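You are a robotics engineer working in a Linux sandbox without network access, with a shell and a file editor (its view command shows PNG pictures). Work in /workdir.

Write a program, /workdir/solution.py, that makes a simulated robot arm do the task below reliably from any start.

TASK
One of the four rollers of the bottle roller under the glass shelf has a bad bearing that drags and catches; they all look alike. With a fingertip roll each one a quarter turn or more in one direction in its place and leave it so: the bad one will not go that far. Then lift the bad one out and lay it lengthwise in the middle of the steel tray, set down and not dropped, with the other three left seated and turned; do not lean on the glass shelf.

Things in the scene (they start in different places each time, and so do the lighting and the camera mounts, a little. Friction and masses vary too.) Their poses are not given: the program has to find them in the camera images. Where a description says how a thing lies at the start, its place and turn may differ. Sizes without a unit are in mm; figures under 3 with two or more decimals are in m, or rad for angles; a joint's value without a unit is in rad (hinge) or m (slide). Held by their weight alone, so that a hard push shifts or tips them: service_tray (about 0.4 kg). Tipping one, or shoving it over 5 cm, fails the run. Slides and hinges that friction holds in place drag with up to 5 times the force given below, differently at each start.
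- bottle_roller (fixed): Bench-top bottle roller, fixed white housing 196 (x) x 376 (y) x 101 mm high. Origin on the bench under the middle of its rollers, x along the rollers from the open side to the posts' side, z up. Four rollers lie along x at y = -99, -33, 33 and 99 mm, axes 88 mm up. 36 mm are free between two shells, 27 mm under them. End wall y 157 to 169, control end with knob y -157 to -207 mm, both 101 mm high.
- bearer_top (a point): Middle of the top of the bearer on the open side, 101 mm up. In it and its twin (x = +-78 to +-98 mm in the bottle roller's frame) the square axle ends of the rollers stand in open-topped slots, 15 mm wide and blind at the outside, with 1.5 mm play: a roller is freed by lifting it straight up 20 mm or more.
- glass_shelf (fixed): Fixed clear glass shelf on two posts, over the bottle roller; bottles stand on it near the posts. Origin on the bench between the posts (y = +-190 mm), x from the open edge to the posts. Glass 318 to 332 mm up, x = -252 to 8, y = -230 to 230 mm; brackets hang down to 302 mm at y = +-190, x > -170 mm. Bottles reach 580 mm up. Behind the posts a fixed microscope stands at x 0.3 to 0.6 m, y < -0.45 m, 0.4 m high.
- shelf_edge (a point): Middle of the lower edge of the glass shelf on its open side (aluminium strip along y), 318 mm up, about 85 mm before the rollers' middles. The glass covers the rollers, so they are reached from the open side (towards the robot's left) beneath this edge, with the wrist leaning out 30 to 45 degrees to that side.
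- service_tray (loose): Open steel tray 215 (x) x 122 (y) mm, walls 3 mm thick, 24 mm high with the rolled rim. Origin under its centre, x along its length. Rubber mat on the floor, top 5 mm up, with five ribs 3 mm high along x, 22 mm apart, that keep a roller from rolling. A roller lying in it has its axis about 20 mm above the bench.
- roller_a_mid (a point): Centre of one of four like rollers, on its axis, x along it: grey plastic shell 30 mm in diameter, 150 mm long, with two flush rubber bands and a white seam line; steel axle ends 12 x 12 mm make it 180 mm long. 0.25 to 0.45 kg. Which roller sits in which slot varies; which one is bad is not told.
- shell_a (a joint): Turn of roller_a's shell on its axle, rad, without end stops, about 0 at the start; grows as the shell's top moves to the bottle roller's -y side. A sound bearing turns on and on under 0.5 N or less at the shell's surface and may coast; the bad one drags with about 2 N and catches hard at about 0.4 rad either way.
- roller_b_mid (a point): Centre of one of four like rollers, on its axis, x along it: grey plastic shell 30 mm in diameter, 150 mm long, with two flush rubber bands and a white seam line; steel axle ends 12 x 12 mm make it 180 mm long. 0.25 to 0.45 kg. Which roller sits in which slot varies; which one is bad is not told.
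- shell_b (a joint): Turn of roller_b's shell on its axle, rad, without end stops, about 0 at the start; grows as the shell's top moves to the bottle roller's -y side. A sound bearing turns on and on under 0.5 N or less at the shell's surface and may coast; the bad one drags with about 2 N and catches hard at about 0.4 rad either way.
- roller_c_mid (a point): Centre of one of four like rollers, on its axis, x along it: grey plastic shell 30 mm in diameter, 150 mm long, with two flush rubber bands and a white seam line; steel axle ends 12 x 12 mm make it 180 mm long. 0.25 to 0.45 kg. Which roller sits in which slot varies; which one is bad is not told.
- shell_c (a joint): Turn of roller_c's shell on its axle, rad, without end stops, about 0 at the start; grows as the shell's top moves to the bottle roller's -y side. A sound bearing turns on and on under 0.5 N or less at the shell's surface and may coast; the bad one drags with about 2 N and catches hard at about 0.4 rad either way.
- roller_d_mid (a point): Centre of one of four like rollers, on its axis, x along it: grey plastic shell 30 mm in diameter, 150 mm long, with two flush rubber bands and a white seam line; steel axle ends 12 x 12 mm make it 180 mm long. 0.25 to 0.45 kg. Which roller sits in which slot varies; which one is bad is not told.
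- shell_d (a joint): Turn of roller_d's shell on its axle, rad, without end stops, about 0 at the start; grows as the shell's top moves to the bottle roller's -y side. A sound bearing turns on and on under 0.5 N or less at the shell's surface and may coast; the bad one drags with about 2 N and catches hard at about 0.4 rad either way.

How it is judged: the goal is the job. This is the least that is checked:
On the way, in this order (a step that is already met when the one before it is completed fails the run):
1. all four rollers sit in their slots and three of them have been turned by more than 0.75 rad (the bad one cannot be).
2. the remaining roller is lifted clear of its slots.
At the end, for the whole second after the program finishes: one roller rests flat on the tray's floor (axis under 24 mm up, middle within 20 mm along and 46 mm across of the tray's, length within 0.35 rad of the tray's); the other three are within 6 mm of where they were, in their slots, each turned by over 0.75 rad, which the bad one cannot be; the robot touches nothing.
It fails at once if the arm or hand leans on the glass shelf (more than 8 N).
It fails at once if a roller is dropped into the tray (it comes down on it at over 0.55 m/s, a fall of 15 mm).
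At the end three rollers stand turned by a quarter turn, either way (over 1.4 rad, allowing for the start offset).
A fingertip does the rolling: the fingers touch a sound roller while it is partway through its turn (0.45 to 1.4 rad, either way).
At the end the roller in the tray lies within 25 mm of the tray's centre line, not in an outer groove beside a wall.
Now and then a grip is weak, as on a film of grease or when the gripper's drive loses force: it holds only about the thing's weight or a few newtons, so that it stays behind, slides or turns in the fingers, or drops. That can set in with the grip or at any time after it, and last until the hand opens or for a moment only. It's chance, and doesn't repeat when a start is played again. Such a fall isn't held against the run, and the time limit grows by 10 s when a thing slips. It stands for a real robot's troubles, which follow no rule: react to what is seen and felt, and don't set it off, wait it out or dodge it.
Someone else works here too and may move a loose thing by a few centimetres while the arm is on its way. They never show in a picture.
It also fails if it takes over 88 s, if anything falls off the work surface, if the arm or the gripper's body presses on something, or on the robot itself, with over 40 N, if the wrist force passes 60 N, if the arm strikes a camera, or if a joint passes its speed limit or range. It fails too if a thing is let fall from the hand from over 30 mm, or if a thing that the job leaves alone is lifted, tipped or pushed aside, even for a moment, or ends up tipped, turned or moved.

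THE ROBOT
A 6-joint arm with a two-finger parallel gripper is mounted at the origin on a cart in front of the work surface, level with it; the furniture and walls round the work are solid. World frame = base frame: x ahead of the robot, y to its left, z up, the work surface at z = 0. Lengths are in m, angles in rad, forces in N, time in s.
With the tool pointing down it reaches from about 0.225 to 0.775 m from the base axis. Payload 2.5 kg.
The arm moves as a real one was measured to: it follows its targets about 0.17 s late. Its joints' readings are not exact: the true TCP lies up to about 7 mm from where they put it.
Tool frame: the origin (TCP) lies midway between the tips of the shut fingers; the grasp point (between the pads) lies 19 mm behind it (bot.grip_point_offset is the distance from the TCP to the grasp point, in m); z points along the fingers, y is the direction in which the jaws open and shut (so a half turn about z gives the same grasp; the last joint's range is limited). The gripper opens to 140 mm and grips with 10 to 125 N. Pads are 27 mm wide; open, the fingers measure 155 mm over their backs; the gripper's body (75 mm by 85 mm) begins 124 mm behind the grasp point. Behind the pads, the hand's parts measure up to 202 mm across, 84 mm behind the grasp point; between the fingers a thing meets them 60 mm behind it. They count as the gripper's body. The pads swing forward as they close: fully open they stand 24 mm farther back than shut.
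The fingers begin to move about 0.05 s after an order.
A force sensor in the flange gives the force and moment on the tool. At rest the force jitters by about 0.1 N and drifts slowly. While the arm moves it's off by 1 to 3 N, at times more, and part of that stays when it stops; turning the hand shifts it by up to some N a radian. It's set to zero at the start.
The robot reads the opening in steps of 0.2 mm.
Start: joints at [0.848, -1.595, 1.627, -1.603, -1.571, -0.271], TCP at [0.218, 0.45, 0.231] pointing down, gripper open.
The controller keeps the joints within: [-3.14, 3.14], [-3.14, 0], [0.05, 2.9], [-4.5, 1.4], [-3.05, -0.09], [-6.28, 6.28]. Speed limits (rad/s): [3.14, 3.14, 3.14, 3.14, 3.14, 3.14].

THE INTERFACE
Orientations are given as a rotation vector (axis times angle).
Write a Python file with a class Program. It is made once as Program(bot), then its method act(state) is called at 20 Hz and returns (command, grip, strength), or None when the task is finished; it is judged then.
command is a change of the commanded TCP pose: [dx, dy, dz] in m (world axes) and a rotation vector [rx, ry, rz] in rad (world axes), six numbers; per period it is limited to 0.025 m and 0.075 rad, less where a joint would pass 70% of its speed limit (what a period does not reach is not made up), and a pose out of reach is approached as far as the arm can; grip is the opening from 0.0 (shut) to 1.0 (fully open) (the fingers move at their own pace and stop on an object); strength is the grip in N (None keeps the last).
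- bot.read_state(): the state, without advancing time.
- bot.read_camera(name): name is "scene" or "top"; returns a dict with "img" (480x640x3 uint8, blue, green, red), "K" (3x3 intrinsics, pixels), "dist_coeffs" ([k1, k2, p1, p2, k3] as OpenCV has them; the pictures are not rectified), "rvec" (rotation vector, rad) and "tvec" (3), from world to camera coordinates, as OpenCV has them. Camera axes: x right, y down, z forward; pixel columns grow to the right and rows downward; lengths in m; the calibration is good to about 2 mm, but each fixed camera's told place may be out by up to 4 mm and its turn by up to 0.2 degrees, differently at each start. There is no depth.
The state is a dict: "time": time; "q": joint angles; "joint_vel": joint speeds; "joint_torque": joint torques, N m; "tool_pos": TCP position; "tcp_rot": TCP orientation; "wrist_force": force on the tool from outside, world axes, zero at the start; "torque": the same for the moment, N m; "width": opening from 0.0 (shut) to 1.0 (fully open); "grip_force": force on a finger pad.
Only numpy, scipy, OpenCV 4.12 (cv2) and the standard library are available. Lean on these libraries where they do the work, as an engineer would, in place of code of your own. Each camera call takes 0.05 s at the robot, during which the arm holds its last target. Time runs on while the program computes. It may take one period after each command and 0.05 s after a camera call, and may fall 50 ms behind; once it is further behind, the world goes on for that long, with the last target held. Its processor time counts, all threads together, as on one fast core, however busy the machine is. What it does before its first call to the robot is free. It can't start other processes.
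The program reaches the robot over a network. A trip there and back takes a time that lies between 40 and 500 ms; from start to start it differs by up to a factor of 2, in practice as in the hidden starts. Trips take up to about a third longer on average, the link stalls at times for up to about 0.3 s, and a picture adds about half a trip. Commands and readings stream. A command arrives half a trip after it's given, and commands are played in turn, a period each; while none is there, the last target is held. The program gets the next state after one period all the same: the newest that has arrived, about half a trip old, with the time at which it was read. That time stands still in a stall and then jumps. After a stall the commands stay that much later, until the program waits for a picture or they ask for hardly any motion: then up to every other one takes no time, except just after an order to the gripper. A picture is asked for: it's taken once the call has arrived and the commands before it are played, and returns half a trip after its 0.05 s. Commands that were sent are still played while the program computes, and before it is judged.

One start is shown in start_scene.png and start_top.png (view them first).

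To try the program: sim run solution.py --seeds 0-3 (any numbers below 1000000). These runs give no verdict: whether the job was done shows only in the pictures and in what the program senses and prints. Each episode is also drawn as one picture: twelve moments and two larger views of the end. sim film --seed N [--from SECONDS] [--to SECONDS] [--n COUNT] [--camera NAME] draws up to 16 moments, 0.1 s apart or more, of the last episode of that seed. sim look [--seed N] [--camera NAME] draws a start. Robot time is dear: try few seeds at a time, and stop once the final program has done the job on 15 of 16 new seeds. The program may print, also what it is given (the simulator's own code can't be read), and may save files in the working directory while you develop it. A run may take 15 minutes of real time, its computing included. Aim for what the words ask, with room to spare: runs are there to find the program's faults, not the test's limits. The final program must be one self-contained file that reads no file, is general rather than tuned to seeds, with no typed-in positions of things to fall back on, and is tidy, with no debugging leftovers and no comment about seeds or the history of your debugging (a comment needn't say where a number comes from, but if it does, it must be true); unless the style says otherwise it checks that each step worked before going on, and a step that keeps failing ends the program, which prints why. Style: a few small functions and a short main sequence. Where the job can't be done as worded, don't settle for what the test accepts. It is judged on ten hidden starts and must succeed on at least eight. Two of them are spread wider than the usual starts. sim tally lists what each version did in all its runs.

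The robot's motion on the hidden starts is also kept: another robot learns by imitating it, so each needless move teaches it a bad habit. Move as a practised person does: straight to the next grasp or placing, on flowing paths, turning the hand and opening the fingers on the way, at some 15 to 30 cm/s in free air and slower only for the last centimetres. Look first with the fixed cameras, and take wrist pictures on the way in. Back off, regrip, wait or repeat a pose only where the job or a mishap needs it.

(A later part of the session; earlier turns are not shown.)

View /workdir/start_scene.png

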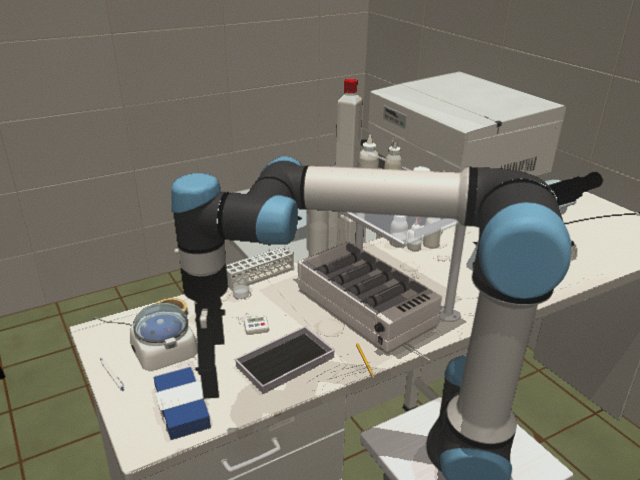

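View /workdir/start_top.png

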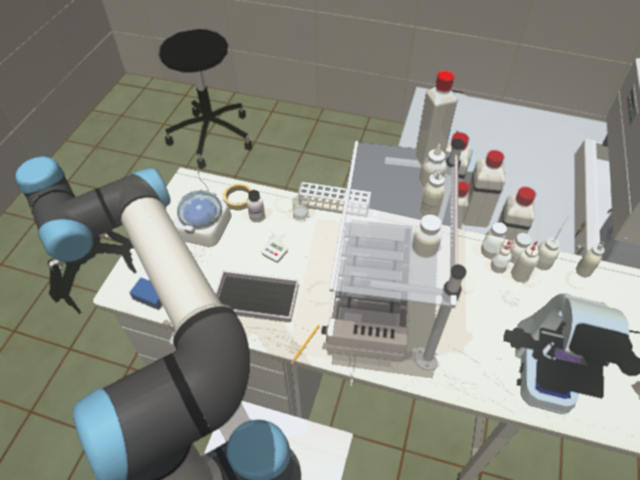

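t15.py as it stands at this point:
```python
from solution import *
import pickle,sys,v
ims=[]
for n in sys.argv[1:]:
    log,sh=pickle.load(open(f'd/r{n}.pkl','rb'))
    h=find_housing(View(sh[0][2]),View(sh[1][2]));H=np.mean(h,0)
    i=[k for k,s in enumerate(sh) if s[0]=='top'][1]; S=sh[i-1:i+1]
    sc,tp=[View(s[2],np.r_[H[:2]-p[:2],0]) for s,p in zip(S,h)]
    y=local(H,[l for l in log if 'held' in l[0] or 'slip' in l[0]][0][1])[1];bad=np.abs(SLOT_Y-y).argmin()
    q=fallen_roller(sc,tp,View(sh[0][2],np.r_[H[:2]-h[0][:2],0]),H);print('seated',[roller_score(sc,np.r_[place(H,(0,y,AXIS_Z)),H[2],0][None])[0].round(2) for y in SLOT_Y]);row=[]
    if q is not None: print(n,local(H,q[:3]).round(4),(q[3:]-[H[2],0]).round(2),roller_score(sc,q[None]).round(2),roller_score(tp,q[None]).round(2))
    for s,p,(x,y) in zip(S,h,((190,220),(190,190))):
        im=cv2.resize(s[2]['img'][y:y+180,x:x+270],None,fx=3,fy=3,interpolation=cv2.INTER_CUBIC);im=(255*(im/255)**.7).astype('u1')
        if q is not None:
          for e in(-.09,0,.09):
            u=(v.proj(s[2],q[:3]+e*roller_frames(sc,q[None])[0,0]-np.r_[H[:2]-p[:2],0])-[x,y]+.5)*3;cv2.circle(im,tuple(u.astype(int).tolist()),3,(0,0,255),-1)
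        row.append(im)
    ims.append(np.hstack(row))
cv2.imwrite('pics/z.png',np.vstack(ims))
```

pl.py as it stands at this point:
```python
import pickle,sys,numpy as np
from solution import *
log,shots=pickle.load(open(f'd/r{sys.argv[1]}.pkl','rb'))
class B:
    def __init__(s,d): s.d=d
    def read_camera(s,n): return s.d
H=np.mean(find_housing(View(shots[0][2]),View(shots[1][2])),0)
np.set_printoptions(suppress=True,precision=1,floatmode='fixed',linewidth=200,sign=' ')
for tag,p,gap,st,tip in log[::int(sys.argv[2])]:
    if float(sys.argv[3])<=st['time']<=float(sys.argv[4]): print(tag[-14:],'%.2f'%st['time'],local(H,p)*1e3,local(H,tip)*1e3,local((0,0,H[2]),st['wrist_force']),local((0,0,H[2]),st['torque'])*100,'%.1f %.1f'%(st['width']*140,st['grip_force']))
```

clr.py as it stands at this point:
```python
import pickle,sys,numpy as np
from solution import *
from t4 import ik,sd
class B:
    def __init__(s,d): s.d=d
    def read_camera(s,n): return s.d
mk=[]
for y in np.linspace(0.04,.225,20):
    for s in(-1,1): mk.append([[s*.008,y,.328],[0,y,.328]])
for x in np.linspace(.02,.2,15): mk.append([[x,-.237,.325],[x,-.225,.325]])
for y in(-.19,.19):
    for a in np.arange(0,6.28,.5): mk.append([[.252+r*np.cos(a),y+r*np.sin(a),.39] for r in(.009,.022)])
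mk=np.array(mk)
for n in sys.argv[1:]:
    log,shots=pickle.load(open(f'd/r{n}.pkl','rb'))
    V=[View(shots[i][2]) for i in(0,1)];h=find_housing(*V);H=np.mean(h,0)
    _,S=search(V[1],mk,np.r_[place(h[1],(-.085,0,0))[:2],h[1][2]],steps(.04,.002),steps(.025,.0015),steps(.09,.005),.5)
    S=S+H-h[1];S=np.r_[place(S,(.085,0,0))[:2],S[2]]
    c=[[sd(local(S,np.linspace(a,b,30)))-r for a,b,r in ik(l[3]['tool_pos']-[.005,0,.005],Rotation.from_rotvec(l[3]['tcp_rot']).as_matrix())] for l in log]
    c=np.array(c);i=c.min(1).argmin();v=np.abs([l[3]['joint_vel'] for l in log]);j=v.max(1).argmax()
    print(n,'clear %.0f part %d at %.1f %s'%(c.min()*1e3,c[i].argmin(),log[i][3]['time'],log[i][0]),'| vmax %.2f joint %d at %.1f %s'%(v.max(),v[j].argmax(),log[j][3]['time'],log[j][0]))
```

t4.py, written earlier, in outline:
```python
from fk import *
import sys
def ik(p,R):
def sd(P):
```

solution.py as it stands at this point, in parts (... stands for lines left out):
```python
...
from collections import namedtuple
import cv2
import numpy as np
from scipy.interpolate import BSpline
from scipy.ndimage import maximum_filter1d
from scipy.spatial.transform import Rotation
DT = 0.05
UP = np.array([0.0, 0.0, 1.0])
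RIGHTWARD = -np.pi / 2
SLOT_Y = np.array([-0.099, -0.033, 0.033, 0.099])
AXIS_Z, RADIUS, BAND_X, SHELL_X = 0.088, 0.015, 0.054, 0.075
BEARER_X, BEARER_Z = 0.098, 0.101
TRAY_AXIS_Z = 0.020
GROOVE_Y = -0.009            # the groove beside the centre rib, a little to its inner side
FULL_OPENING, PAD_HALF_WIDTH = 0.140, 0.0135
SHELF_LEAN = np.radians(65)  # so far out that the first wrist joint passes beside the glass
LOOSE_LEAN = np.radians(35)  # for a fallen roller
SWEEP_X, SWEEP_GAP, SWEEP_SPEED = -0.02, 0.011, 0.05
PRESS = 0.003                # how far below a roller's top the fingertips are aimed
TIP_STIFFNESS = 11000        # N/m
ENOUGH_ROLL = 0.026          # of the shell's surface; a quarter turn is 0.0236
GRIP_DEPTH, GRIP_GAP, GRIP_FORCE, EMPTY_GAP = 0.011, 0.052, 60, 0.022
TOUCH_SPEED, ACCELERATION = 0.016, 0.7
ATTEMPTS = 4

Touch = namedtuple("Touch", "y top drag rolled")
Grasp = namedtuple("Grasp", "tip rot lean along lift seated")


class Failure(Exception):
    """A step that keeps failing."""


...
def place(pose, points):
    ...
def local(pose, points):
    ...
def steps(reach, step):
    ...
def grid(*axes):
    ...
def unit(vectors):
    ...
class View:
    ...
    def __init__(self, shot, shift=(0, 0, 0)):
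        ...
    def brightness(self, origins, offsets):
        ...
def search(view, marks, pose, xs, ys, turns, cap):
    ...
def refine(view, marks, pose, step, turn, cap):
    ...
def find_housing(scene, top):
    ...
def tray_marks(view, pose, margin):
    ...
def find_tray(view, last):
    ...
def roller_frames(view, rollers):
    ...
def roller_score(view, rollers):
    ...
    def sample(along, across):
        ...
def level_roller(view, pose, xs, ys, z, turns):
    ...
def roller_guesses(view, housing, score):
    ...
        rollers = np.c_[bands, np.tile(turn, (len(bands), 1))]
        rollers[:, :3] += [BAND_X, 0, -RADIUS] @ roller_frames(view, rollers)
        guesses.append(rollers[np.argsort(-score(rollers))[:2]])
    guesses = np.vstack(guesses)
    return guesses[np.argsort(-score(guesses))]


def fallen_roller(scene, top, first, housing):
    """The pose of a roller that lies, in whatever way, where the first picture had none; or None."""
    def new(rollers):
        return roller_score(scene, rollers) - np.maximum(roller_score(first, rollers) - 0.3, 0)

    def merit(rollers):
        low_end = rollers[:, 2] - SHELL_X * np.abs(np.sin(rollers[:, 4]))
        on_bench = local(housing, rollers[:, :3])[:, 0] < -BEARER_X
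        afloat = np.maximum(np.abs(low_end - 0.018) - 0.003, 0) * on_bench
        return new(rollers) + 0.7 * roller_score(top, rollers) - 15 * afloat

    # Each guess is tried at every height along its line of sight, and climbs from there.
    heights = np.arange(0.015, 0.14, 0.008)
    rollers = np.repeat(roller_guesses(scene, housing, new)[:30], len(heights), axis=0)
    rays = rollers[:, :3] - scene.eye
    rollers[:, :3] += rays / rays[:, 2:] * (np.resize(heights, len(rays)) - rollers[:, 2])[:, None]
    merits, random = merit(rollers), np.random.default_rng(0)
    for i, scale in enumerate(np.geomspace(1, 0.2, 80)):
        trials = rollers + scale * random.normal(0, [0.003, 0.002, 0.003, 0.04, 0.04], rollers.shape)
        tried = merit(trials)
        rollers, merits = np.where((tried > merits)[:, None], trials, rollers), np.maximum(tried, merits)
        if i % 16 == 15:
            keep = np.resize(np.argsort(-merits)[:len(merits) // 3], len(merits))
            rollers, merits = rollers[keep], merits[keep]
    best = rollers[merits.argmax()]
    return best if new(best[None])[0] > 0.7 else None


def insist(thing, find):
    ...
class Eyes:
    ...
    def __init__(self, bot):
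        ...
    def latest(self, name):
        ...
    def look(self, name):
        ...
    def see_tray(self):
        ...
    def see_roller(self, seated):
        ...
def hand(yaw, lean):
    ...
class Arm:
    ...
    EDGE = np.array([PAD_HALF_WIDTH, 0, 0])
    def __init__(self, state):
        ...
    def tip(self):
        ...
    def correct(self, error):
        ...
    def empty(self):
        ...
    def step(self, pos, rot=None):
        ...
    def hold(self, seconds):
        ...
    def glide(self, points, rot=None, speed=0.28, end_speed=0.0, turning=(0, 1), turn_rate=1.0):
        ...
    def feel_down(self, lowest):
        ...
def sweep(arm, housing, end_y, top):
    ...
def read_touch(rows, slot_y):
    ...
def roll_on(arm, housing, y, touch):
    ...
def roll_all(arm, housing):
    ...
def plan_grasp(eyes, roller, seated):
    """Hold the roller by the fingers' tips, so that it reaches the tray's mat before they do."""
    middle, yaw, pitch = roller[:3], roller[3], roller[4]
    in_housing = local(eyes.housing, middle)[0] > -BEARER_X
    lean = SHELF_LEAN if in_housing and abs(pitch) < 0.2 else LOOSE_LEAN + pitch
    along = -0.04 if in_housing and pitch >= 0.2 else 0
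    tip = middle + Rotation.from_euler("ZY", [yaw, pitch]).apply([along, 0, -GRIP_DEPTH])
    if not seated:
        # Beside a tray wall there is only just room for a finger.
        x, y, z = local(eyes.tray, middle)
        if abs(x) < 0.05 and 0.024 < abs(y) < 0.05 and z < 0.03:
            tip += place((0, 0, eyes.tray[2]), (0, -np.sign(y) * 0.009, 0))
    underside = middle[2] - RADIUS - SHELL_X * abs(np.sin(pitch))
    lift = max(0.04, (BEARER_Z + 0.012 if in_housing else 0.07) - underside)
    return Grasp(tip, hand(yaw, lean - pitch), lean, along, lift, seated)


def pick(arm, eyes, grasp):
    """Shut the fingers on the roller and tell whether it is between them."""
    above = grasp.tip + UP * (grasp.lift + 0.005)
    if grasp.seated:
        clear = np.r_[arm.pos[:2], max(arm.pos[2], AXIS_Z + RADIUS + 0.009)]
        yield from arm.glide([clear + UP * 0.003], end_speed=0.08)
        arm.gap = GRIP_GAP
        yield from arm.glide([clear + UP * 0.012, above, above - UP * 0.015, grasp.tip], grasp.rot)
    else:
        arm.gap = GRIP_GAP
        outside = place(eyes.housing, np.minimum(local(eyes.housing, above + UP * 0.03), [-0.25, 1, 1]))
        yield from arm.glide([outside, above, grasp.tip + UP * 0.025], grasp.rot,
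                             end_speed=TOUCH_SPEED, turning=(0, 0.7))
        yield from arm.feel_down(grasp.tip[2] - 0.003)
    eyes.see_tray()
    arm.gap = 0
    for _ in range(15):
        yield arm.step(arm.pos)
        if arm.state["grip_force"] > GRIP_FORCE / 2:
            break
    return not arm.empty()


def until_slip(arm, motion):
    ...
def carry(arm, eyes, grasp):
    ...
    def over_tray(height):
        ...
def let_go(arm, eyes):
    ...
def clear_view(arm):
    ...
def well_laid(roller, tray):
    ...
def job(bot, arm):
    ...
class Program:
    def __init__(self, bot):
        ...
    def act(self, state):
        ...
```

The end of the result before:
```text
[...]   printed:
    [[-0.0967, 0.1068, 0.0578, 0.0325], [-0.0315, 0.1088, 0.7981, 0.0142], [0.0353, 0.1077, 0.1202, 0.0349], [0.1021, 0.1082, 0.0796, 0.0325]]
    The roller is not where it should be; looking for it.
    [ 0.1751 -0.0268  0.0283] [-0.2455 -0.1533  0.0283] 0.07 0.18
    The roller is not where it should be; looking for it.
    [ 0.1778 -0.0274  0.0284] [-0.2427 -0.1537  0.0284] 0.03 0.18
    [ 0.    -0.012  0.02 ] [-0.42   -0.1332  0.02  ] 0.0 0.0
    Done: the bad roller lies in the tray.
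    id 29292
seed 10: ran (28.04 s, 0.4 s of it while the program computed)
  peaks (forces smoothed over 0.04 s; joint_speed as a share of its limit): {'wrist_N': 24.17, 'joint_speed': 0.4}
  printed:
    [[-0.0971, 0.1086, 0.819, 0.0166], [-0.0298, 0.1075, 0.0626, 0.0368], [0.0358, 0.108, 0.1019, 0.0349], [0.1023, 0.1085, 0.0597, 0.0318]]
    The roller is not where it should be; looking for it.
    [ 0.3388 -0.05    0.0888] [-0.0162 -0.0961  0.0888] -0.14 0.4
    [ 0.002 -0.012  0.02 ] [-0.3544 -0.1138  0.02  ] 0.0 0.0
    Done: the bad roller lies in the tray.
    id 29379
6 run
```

```bash
cd /workdir; python3 t15.py 32840 30610 29292; python3 pl.py 29292 3 17 23
```

View /workdir/pics/z.png

```text
seated [np.float32(1.63), np.float32(-0.74), np.float32(1.2), np.float32(1.77)]
32840 [ 0.0002 -0.102   0.0898] [-0. -0.] [1.45] [1.79]
seated [np.float32(1.55), np.float32(1.45), np.float32(-0.42), np.float32(0.43)]
30610 [-0.0233  0.0362  0.0902] [0.02 0.39] [1.2] [0.5]
seated [np.float32(1.83), np.float32(-0.27), np.float32(1.8), np.float32(1.72)]
29292 [-0.2455 -0.1533  0.0283] [0.04 0.18] [1.78] [1.74]
pick/glide 17.03 [-538.0 -247.0  297.3] [-582.7 -261.4  324.6] [-1.0 -0.4 -0.2] [-4.3 10.0 -1.1] 52.0 0.0
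pick/glide 17.18 [-504.1 -236.0  276.5] [-562.8 -254.7  312.5] [-0.2 -0.7  0.6] [-3.1  8.2 -0.7] 52.0 0.0
pick/glide 17.33 [-470.4 -225.0  255.7] [-532.9 -244.8  294.1] [ 0.1 -0.1 -0.7] [ 1.5 12.5 -1.1] 52.0 0.0
pick/glide 17.48 [-437.7 -214.4  235.4] [-499.8 -234.0  273.4] [-0.3 -0.6  0.4] [ 6.1 27.1 -0.5] 52.0 0.0
pick/glide 17.63 [-404.1 -203.5  214.5] [-466.5 -223.3  252.7] [-0.2  0.5 -0.4] [ 7.9 48.1 -1.0] 52.0 0.0
pick/glide 17.78 [-370.5 -192.6  193.3] [-433.4 -212.6  232.1] [-0.5  0.2  0.4] [ 7.4 68.3 -1.0] 52.0 0.0
pick/glide 17.93 [-337.0 -181.8  171.8] [-400.0 -201.7  211.2] [-1.5  0.1  0.4] [ 3.2 86.7 -1.4] 52.0 0.0
pick/glide 18.08 [-303.8 -171.0  149.9] [-366.6 -190.6  190.0] [-1.3 -0.6 -0.4] [ -0.1 102.5  -2.5] 52.0 0.0
pick/glide 18.23 [-273.1 -161.1  128.7] [-333.3 -179.6  168.6] [-2.2 -0.7 -0.2] [ -2.9 109.8  -3.2] 52.0 0.0
pick/glide 18.38 [-254.1 -155.1  113.9] [-300.4 -168.9  146.8] [-1.7 -0.5  0.1] [ -3.5 107.3  -0.5] 52.0 0.0
pick/glide 18.53 [-248.5 -153.4  105.3] [-272.3 -160.2  127.3] [-0.8 -0.8 -0.6] [ -1.3 102.4  -1.1] 52.0 0.0
pick/glide 18.68 [-247.8 -153.4   87.0] [-255.3 -155.3  113.8] [-0.3  0.2 -1.0] [ -1.4 100.9  -1.0] 52.0 0.0
pick/glide 18.83 [-247.4 -153.4   59.1] [-249.6 -153.5  102.2] [-1.2 -0.2  1.0] [-4.2 99.3 -1.7] 52.0 0.0
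pick/glide 18.98 [-247.4 -153.4   44.1] [-248.1 -153.0   81.4] [-1.5  0.0 -0.0] [ -3.6 106.1  -2.1] 52.0 0.0
pick/feel_down 19.13 [-247.4 -153.4   42.4] [-247.6 -153.3   58.2] [-1.5 -0.3 -1.1] [ -4.5 113.4  -2.3] 52.0 0.0
pick/feel_down 19.28 [-247.4 -153.4   41.9] [-247.4 -153.5   45.9] [-1.5  0.0 -0.5] [ -4.7 113.1  -2.2] 52.0 0.0
pick/feel_down 19.43 [-247.4 -153.4   39.5] [-247.4 -153.5   43.0] [-1.5  0.0 -0.4] [ -3.8 107.5  -1.6] 52.0 0.0
pick/feel_down 19.58 [-247.4 -153.4   37.4] [-247.4 -153.4   41.4] [-1.1 -0.0 -0.5] [ -4.3 107.6  -2.0] 52.0 0.0
pick/feel_down 19.73 [-247.4 -153.4   35.2] [-247.4 -153.4   39.2] [-1.6 -0.3 -0.2] [ -4.4 108.2  -1.8] 52.0 0.0
pick/feel_down 19.88 [-247.4 -153.4   33.1] [-247.4 -153.4   37.1] [-1.2 -0.2 -0.4] [ -4.4 108.3  -1.9] 52.0 0.0
pick/feel_down 20.03 [-247.4 -153.4   30.9] [-247.4 -153.4   34.9] [-1.6  0.0 -0.5] [ -3.0 107.9  -2.1] 52.0 0.0
pick/feel_down 20.18 [-247.4 -153.4   32.8] [-247.4 -153.4   32.8] [-2.1 -0.8  2.3] [-47.3  71.0 -26.6] 52.0 1.2
pick 20.49 [-247.4 -153.4   32.8] [-247.4 -153.4   32.3] [-1.4 -0.2 -0.5] [ -3.7 106.5  -2.0] 52.0 0.0
pick 20.64 [-247.4 -153.4   32.8] [-247.3 -153.2   32.9] [-1.7  3.2  4.7] [ 58.4  28.7  35.7] 21.9 23.5
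ear_view/glide 20.79 [-251.8 -153.6   39.2] [-247.3 -153.0   33.2] [-1.2  1.3  2.0] [ 37.9  46.5  23.8] 16.2 52.1
ear_view/glide 20.94 [-265.1 -154.2   58.2] [-248.3 -153.6   34.1] [-0.9  0.2 -1.0] [ -3.6 108.6  -2.3] 45.0 0.0
ear_view/glide 21.09 [-286.8 -155.2   89.2] [-254.6 -153.8   43.0] [-1.1 -0.1 -1.6] [ -3.5 108.2  -3.0] 52.0 0.0
ear_view/glide 21.24 [-305.0 -156.0  115.2] [-269.2 -154.1   63.6] [-0.9  0.1 -2.0] [ -4.2 108.6  -1.7] 52.0 0.0
ear_view/glide 21.39 [-321.5 -159.5  133.1] [-289.4 -154.5   92.2] [-1.4 -0.7  0.0] [ -2.9 108.6  -1.2] 52.0 0.0
ear_view/glide 21.54 [-349.9 -169.2  156.5] [-306.4 -155.9  115.8] [-1.1 -0.2 -1.1] [ -0.5 104.6  -1.0] 52.0 0.0
ear_view/glide 21.69 [-381.7 -181.0  180.8] [-326.7 -161.1  136.3] [-0.7 -0.0 -1.4] [ -0.4 105.7   0.5] 52.0 0.0
ear_view/glide 21.84 [-413.7 -193.2  204.4] [-355.1 -170.4  159.5] [-1.9  0.6  0.0] [ -2.5 109.5  -0.4] 52.0 0.0
ear_view/glide 21.99 [-445.5 -205.6  227.3] [-386.3 -181.9  183.2] [-1.6 -0.4  0.3] [  1.0 102.4  -1.5] 52.0 0.0
ear_view/glide 22.14 [-475.9 -217.7  249.0] [-418.0 -194.3  206.6] [-1.1 -0.0 -0.3] [ 4.5 87.8 -1.0] 52.0 0.0
ear_view/glide 22.29 [-507.6 -230.3  271.3] [-449.2 -206.7  229.2] [-0.9 -0.7 -0.6] [ 7.6 67.5 -0.7] 52.0 0.0
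ear_view/glide 22.44 [-540.0 -243.3  294.0] [-480.0 -218.9  251.1] [-0.1  0.9  0.2] [  9.0  45.7   0.5] 52.0 0.0
ear_view/glide 22.59 [-569.3 -255.2  314.4] [-511.9 -231.5  273.7] [ 0.1  1.2 -0.5] [ 6.8 25.1 -0.9] 52.0 0.0
ear_view/glide 22.74 [-587.1 -262.4  326.7] [-543.8 -244.3  296.3] [ 0.5  0.3  0.4] [  1.1  10.6   0.5] 52.0 0.0
ear_view/glide 22.89 [-593.6 -265.0  331.2] [-570.3 -255.1  315.0] [-0.6 -0.4 -0.2] [-4.1  9.1  0.1] 52.0 0.0
```

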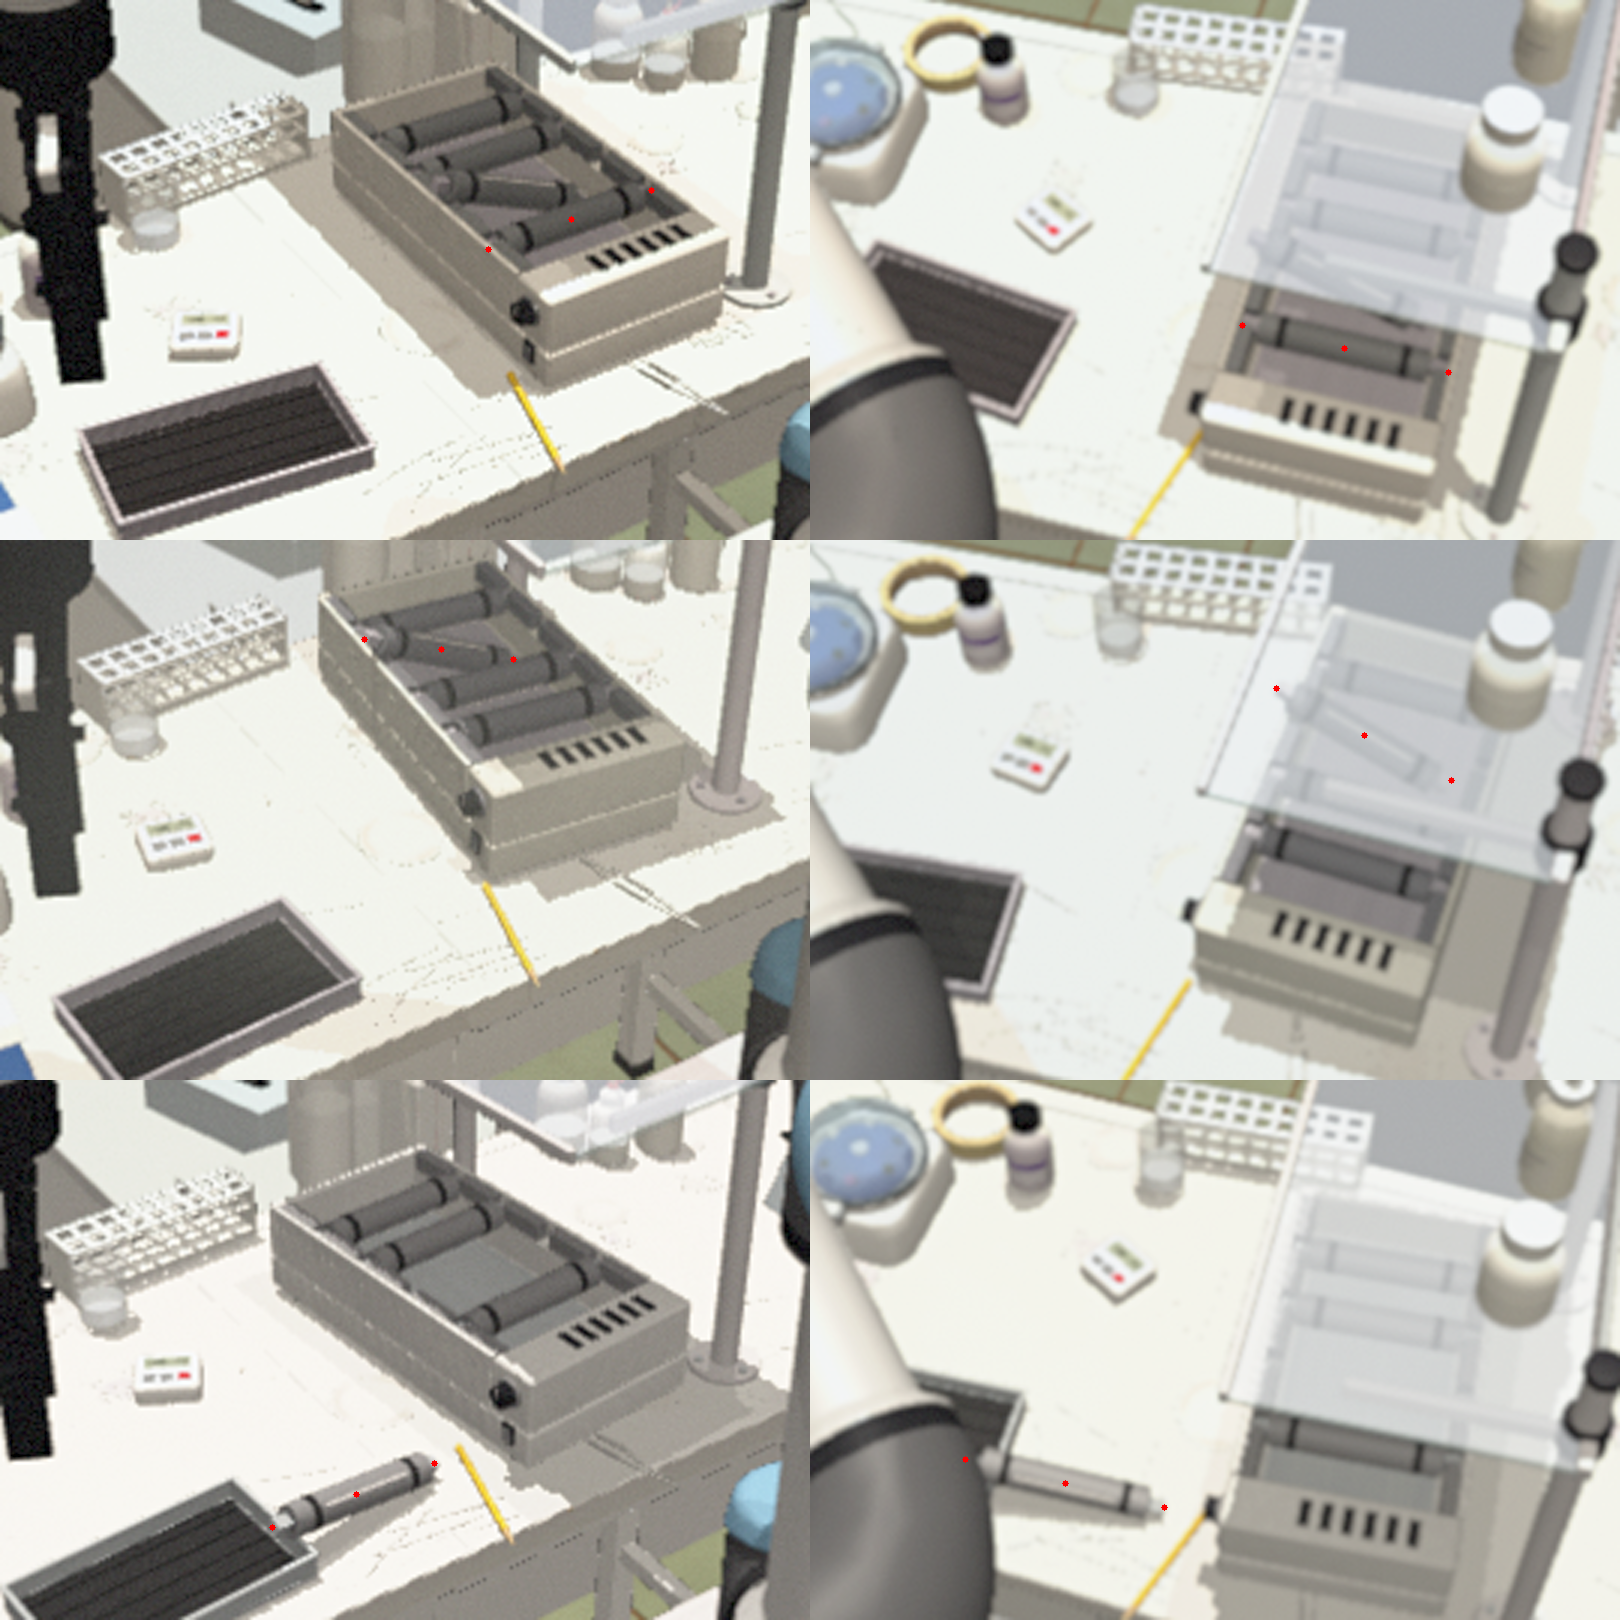

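```bash
cd /workdir; python3 - <<'E'
s=open('solution.py').read()
def rep(a,b):
    global s
    assert s.count(a)==1,a
    s=s.replace(a,b)
def between(a,b,new):
    global s
    i=s.index(a);j=s.index(b,i);s=s[:i]+new+s[j:]
between('def fallen_roller','    def merit','''def fallen_roller(scene, top, first, housing):
    """The pose of a roller that lies, in whatever way, where the first picture had none; or None."""
    def new(rollers):
        return roller_score(scene, rollers) - np.maximum(roller_score(first, rollers), 0)

''')
rep('''        return new(rollers) + 0.7 * roller_score(top, rollers) - 15 * afloat
''','''        return new(rollers) + 0.7 * roller_score(top, rollers) - 15 * afloat - 3 * looks_seated(rollers)
''')
rep('''    def merit(rollers):
''','''    def looks_seated(rollers):
        middles = place(housing, grid(0, SLOT_Y, AXIS_Z))
        off_sight = np.linalg.norm(np.cross(unit(rollers[:, None, :3] - scene.eye), middles - scene.eye), axis=-1)
        across = roller_frames(scene, rollers)[:, 1] @ (middles[0] - place(housing, (1, SLOT_Y[0], AXIS_Z)))
        return (off_sight.min(1) < 0.012) & (np.abs(across) < 0.07)

    def merit(rollers):
''')
rep('''        across = roller_frames(scene, rollers)[:, 1] @ (middles[0] - place(housing, (1, SLOT_Y[0], AXIS_Z)))
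        return (off_sight.min(1) < 0.012) & (np.abs(across) < 0.07)
''','''        skew = roller_frames(scene, rollers)[:, 1] @ place((0, 0, housing[2]), (1, 0, 0))
        return (off_sight.min(1) < 0.012) & (np.abs(skew) < 0.08)
''')
rep('"tip rot lean along lift seated"','"tip rot gap lean along lift seated"')
between('    if not seated:\n        # Beside','    underside','''    gap = GRIP_GAP
    if not in_housing:
        x, y, z = local(eyes.tray, middle)
        if abs(x) > 0.11 or abs(y) > 0.07:
            gap = GRIP_GAP + 0.025
        elif abs(y) > 0.024 and z < 0.03:
            # Beside a tray wall there is only just room for a finger.
            tip += place((0, 0, eyes.tray[2]), (0, -np.sign(y) * 0.009, 0))
''')
rep("hand(yaw, lean - pitch), lean,","hand(yaw, lean - pitch), gap, lean,")
rep('''        arm.gap = GRIP_GAP
        yield from arm.glide([clear''','''        arm.gap = grasp.gap
        yield from arm.glide([clear''')
rep('''        arm.gap = GRIP_GAP
        outside''','''        arm.gap = grasp.gap
        outside''')
open('solution.py','w').write(s)
E
python3 t15.py 32840 30610 29292 29379 29752; cp d/old/r28615.pkl d/; python3 t15.py 28615
```

```text
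seated [np.float32(1.63), np.float32(-0.74), np.float32(1.2), np.float32(1.77)]
32840 [-0.0188 -0.0302  0.0877] [-0.    0.39] [1.58] [0.31]
seated [np.float32(1.55), np.float32(1.45), np.float32(-0.42), np.float32(0.43)]
30610 [-0.0236  0.0362  0.0901] [0.01 0.4 ] [1.2] [0.5]
seated [np.float32(1.83), np.float32(-0.27), np.float32(1.8), np.float32(1.72)]
29292 [-0.2455 -0.1533  0.0283] [0.04 0.18] [1.78] [1.74]
seated [np.float32(-0.73), np.float32(1.07), np.float32(1.6), np.float32(1.5)]
29379 [-0.0161 -0.0956  0.0885] [0.02 0.4 ] [1.34] [1.45]
seated [np.float32(1.32), np.float32(1.5), np.float32(-0.63), np.float32(1.35)]
29752 [-0.1884  0.0896  0.0173] [-0.08  0.01] [1.83] [1.25]
seated [np.float32(1.7), np.float32(1.74), np.float32(1.71), np.float32(1.54)]
28615 [-0.4841 -0.2273  0.0212] [-0.44 -0.09] [0.96] [0.18]
```

```bash
cd /workdir; python3 - <<'E'
s=open('solution.py').read()
s=s.replace("lean = SHELF_LEAN if in_housing and abs(pitch) < 0.2 else LOOSE_LEAN + pitch","lean = SHELF_LEAN if in_housing and pitch < 0.2 else LOOSE_LEAN")
s=s.replace("hand(yaw, lean - pitch), gap, lean,","hand(yaw, lean), gap, lean + pitch,").replace("new(best[None])[0] > 0.7","new(best[None])[0] > 0.9")
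open('solution.py','w').write(s)
E
cat solution.py wrap.py drop.py > x.py; sim run x.py --seeds 5,9,11,12 | grep -v drawn; python3 clr.py 32840 30610 29379 29752 29292 30131 29164
```

```text
seed 5: ran (29.67 s, 0.46 s of it while the program computed)
  peaks (forces smoothed over 0.04 s; joint_speed as a share of its limit): {'wrist_N': 23.36, 'joint_speed': 0.35}
  printed:
    [[-0.0974, 0.1067, 0.0599, 0.0345], [-0.0324, 0.1087, 0.9743, 0.0124], [0.0351, 0.1077, 0.0697, 0.0344], [0.1017, 0.1082, 0.1054, 0.0338]]
    The roller is not where it should be; looking for it.
    [0.3362 0.1456 0.0877] [-0.0188 -0.0302  0.0877] 0.13 0.39
    [ 0.    -0.006  0.02 ] [-0.3712 -0.1377  0.02  ] 0.0 0.0
    Done: the bad roller lies in the tray.
    id 32840
seed 9: ran (27.28 s, 0.33 s of it while the program computed)
  peaks (forces smoothed over 0.04 s; joint_speed as a share of its limit): {'wrist_N': 30.6, 'joint_speed': 0.42}; upsets: ['service_tray was moved 22 mm at 13.4 s']
  printed:
    [[-0.0964, 0.1068, 0.0712, 0.0347], [-0.0317, 0.1088, 0.8562, 0.0148], [0.0351, 0.1077, 0.1197, 0.0349], [0.102, 0.1082, 0.0861, 0.0324]]
    The roller is not where it should be; looking for it.
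    [0.1841 0.0032 0.0095] [-0.2355 -0.1236  0.0095] -0.33 -0.17
    [ 0.004 -0.015  0.02 ] [-0.4167 -0.1362  0.02  ] 0.0 0.0
    Done: the bad roller lies in the tray.
    id 29292
seed 11: ran (22.39 s, 0.33 s of it while the program computed)
  peaks (forces smoothed over 0.04 s; joint_speed as a share of its limit): {'wrist_N': 24.68, 'joint_speed': 0.31}
  printed:
    [[-0.0902, 0.1082, 0.7729, 0.0142], [-0.0231, 0.1072, 0.0836, 0.0348], [0.0426, 0.1077, 0.1085, 0.0321], [0.1047, 0.1084, 0.0234, 0.0254]]
    The roller is not where it should be; looking for it.
    [ 0.0115 -0.0101  0.0194] [-0.2875 -0.2308  0.0194] 0.0 0.02
    Done: the bad roller lies in the tray.
    id 30131
seed 12: ran (28.62 s, 0.39 s of it while the program computed)
  peaks (forces smoothed over 0.04 s; joint_speed as a share of its limit): {'wrist_N': 26.51, 'joint_speed': 0.33}
  printed:
    [[-0.0966, 0.1066, 0.0825, 0.0373], [-0.0305, 0.1071, 0.0625, 0.0346], [0.0351, 0.1076, 0.0615, 0.0372], [0.1011, 0.1096, 0.7899, 0.0141]]
    The roller is not where it should be; looking for it.
    [0.1198 0.1458 0.0152] [-0.1883  0.1096  0.0152] -0.13 0.0
    [ 0.    -0.009  0.02 ] [-0.287  -0.0573  0.02  ] 0.0 0.0
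    Done: the bad roller lies in the tray.
    id 29164
4 run
32840 clear 8 part 3 at 22.4 pick | vmax 1.10 joint 3 at 12.8 until_slip
30610 clear 14 part 3 at 22.9 pick | vmax 1.00 joint 3 at 3.4 roll_all/glide
29379 clear 4 part 3 at 21.1 pick | vmax 1.27 joint 3 at 12.2 until_slip
29752 clear 27 part 3 at 11.0 pick/glide | vmax 1.09 joint 2 at 14.3 clear_view/glide
29292 clear 33 part 3 at 10.7 pick/glide | vmax 1.31 joint 3 at 12.4 until_slip
30131 clear 27 part 3 at 14.7 pick/glide | vmax 0.98 joint 3 at 3.4 roll_all/glide
29164 clear 26 part 3 at 11.1 pick/glide | vmax 1.05 joint 3 at 3.1 roll_all/glide
```

```bash
cd /workdir; cat > mc.py <<'E'
from solution import *
from t4 import ik,sd
rng=np.random.default_rng(0);u=lambda a:rng.uniform(-a,a)
for k in(1,1.5):
  S=[((.565+u(.03*k),-.112+u(.03*k),-1.55+u(.19*k)),(u(.006*k),u(.02*k),u(.05*k)),rng.choice(SLOT_Y),u(.004)) for _ in range(500)]
  for lean,x,roll in((65,0,0),(66,0,0),(65,-.005,0),(68,.008,0),(70,.015,0),(65,0,4)):
    out=[]
    for H,r,y,e in S:
        R=Rotation.from_euler('ZX',[H[2],np.radians(roll)])*hand(0,np.radians(lean));Sh=np.r_[place(H,(r[0],r[1],0))[:2],H[2]+r[2]]
        out.append(min(sd(local(Sh,np.linspace(a,b,25)))-rr for p in((x+e,y,.117),(-.02+e,.117,.105),(-.02+e,-.135,.125)) for a,b,rr in ik(place(H,p)-R.apply(Arm.EDGE),R.as_matrix())[3:]))
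    print(k,lean,x,roll,(np.percentile(out,[0,1,5,20,50])*1e3).round(0),np.mean(np.array(out)<2e-3))
E
python3 mc.py
```

```text
1 65 0 0 [ 2.  7. 12. 19. 31.] 0.0
1 66 0 0 [ 5. 10. 15. 22. 34.] 0.0
1 65 -0.005 0 [ 7. 12. 17. 23. 34.] 0.0
1 68 0.008 0 [ 4.  8. 14. 22. 36.] 0.0
1 70 0.015 0 [ 4.  8. 14. 22. 37.] 0.0
1 65 0 4 [ 1.  6. 12. 19. 33.] 0.002
1.5 65 0 0 [-2.  3.  9. 17. 31.] 0.01
1.5 66 0 0 [-4.  5. 11. 19. 34.] 0.004
1.5 65 -0.005 0 [-2.  6. 13. 20. 35.] 0.002
1.5 68 0.008 0 [-9.  3. 10. 18. 36.] 0.008
1.5 70 0.015 0 [-14.   1.   9.  17.  37.] 0.018
1.5 65 0 4 [-3.  2.  8. 16. 33.] 0.012
```

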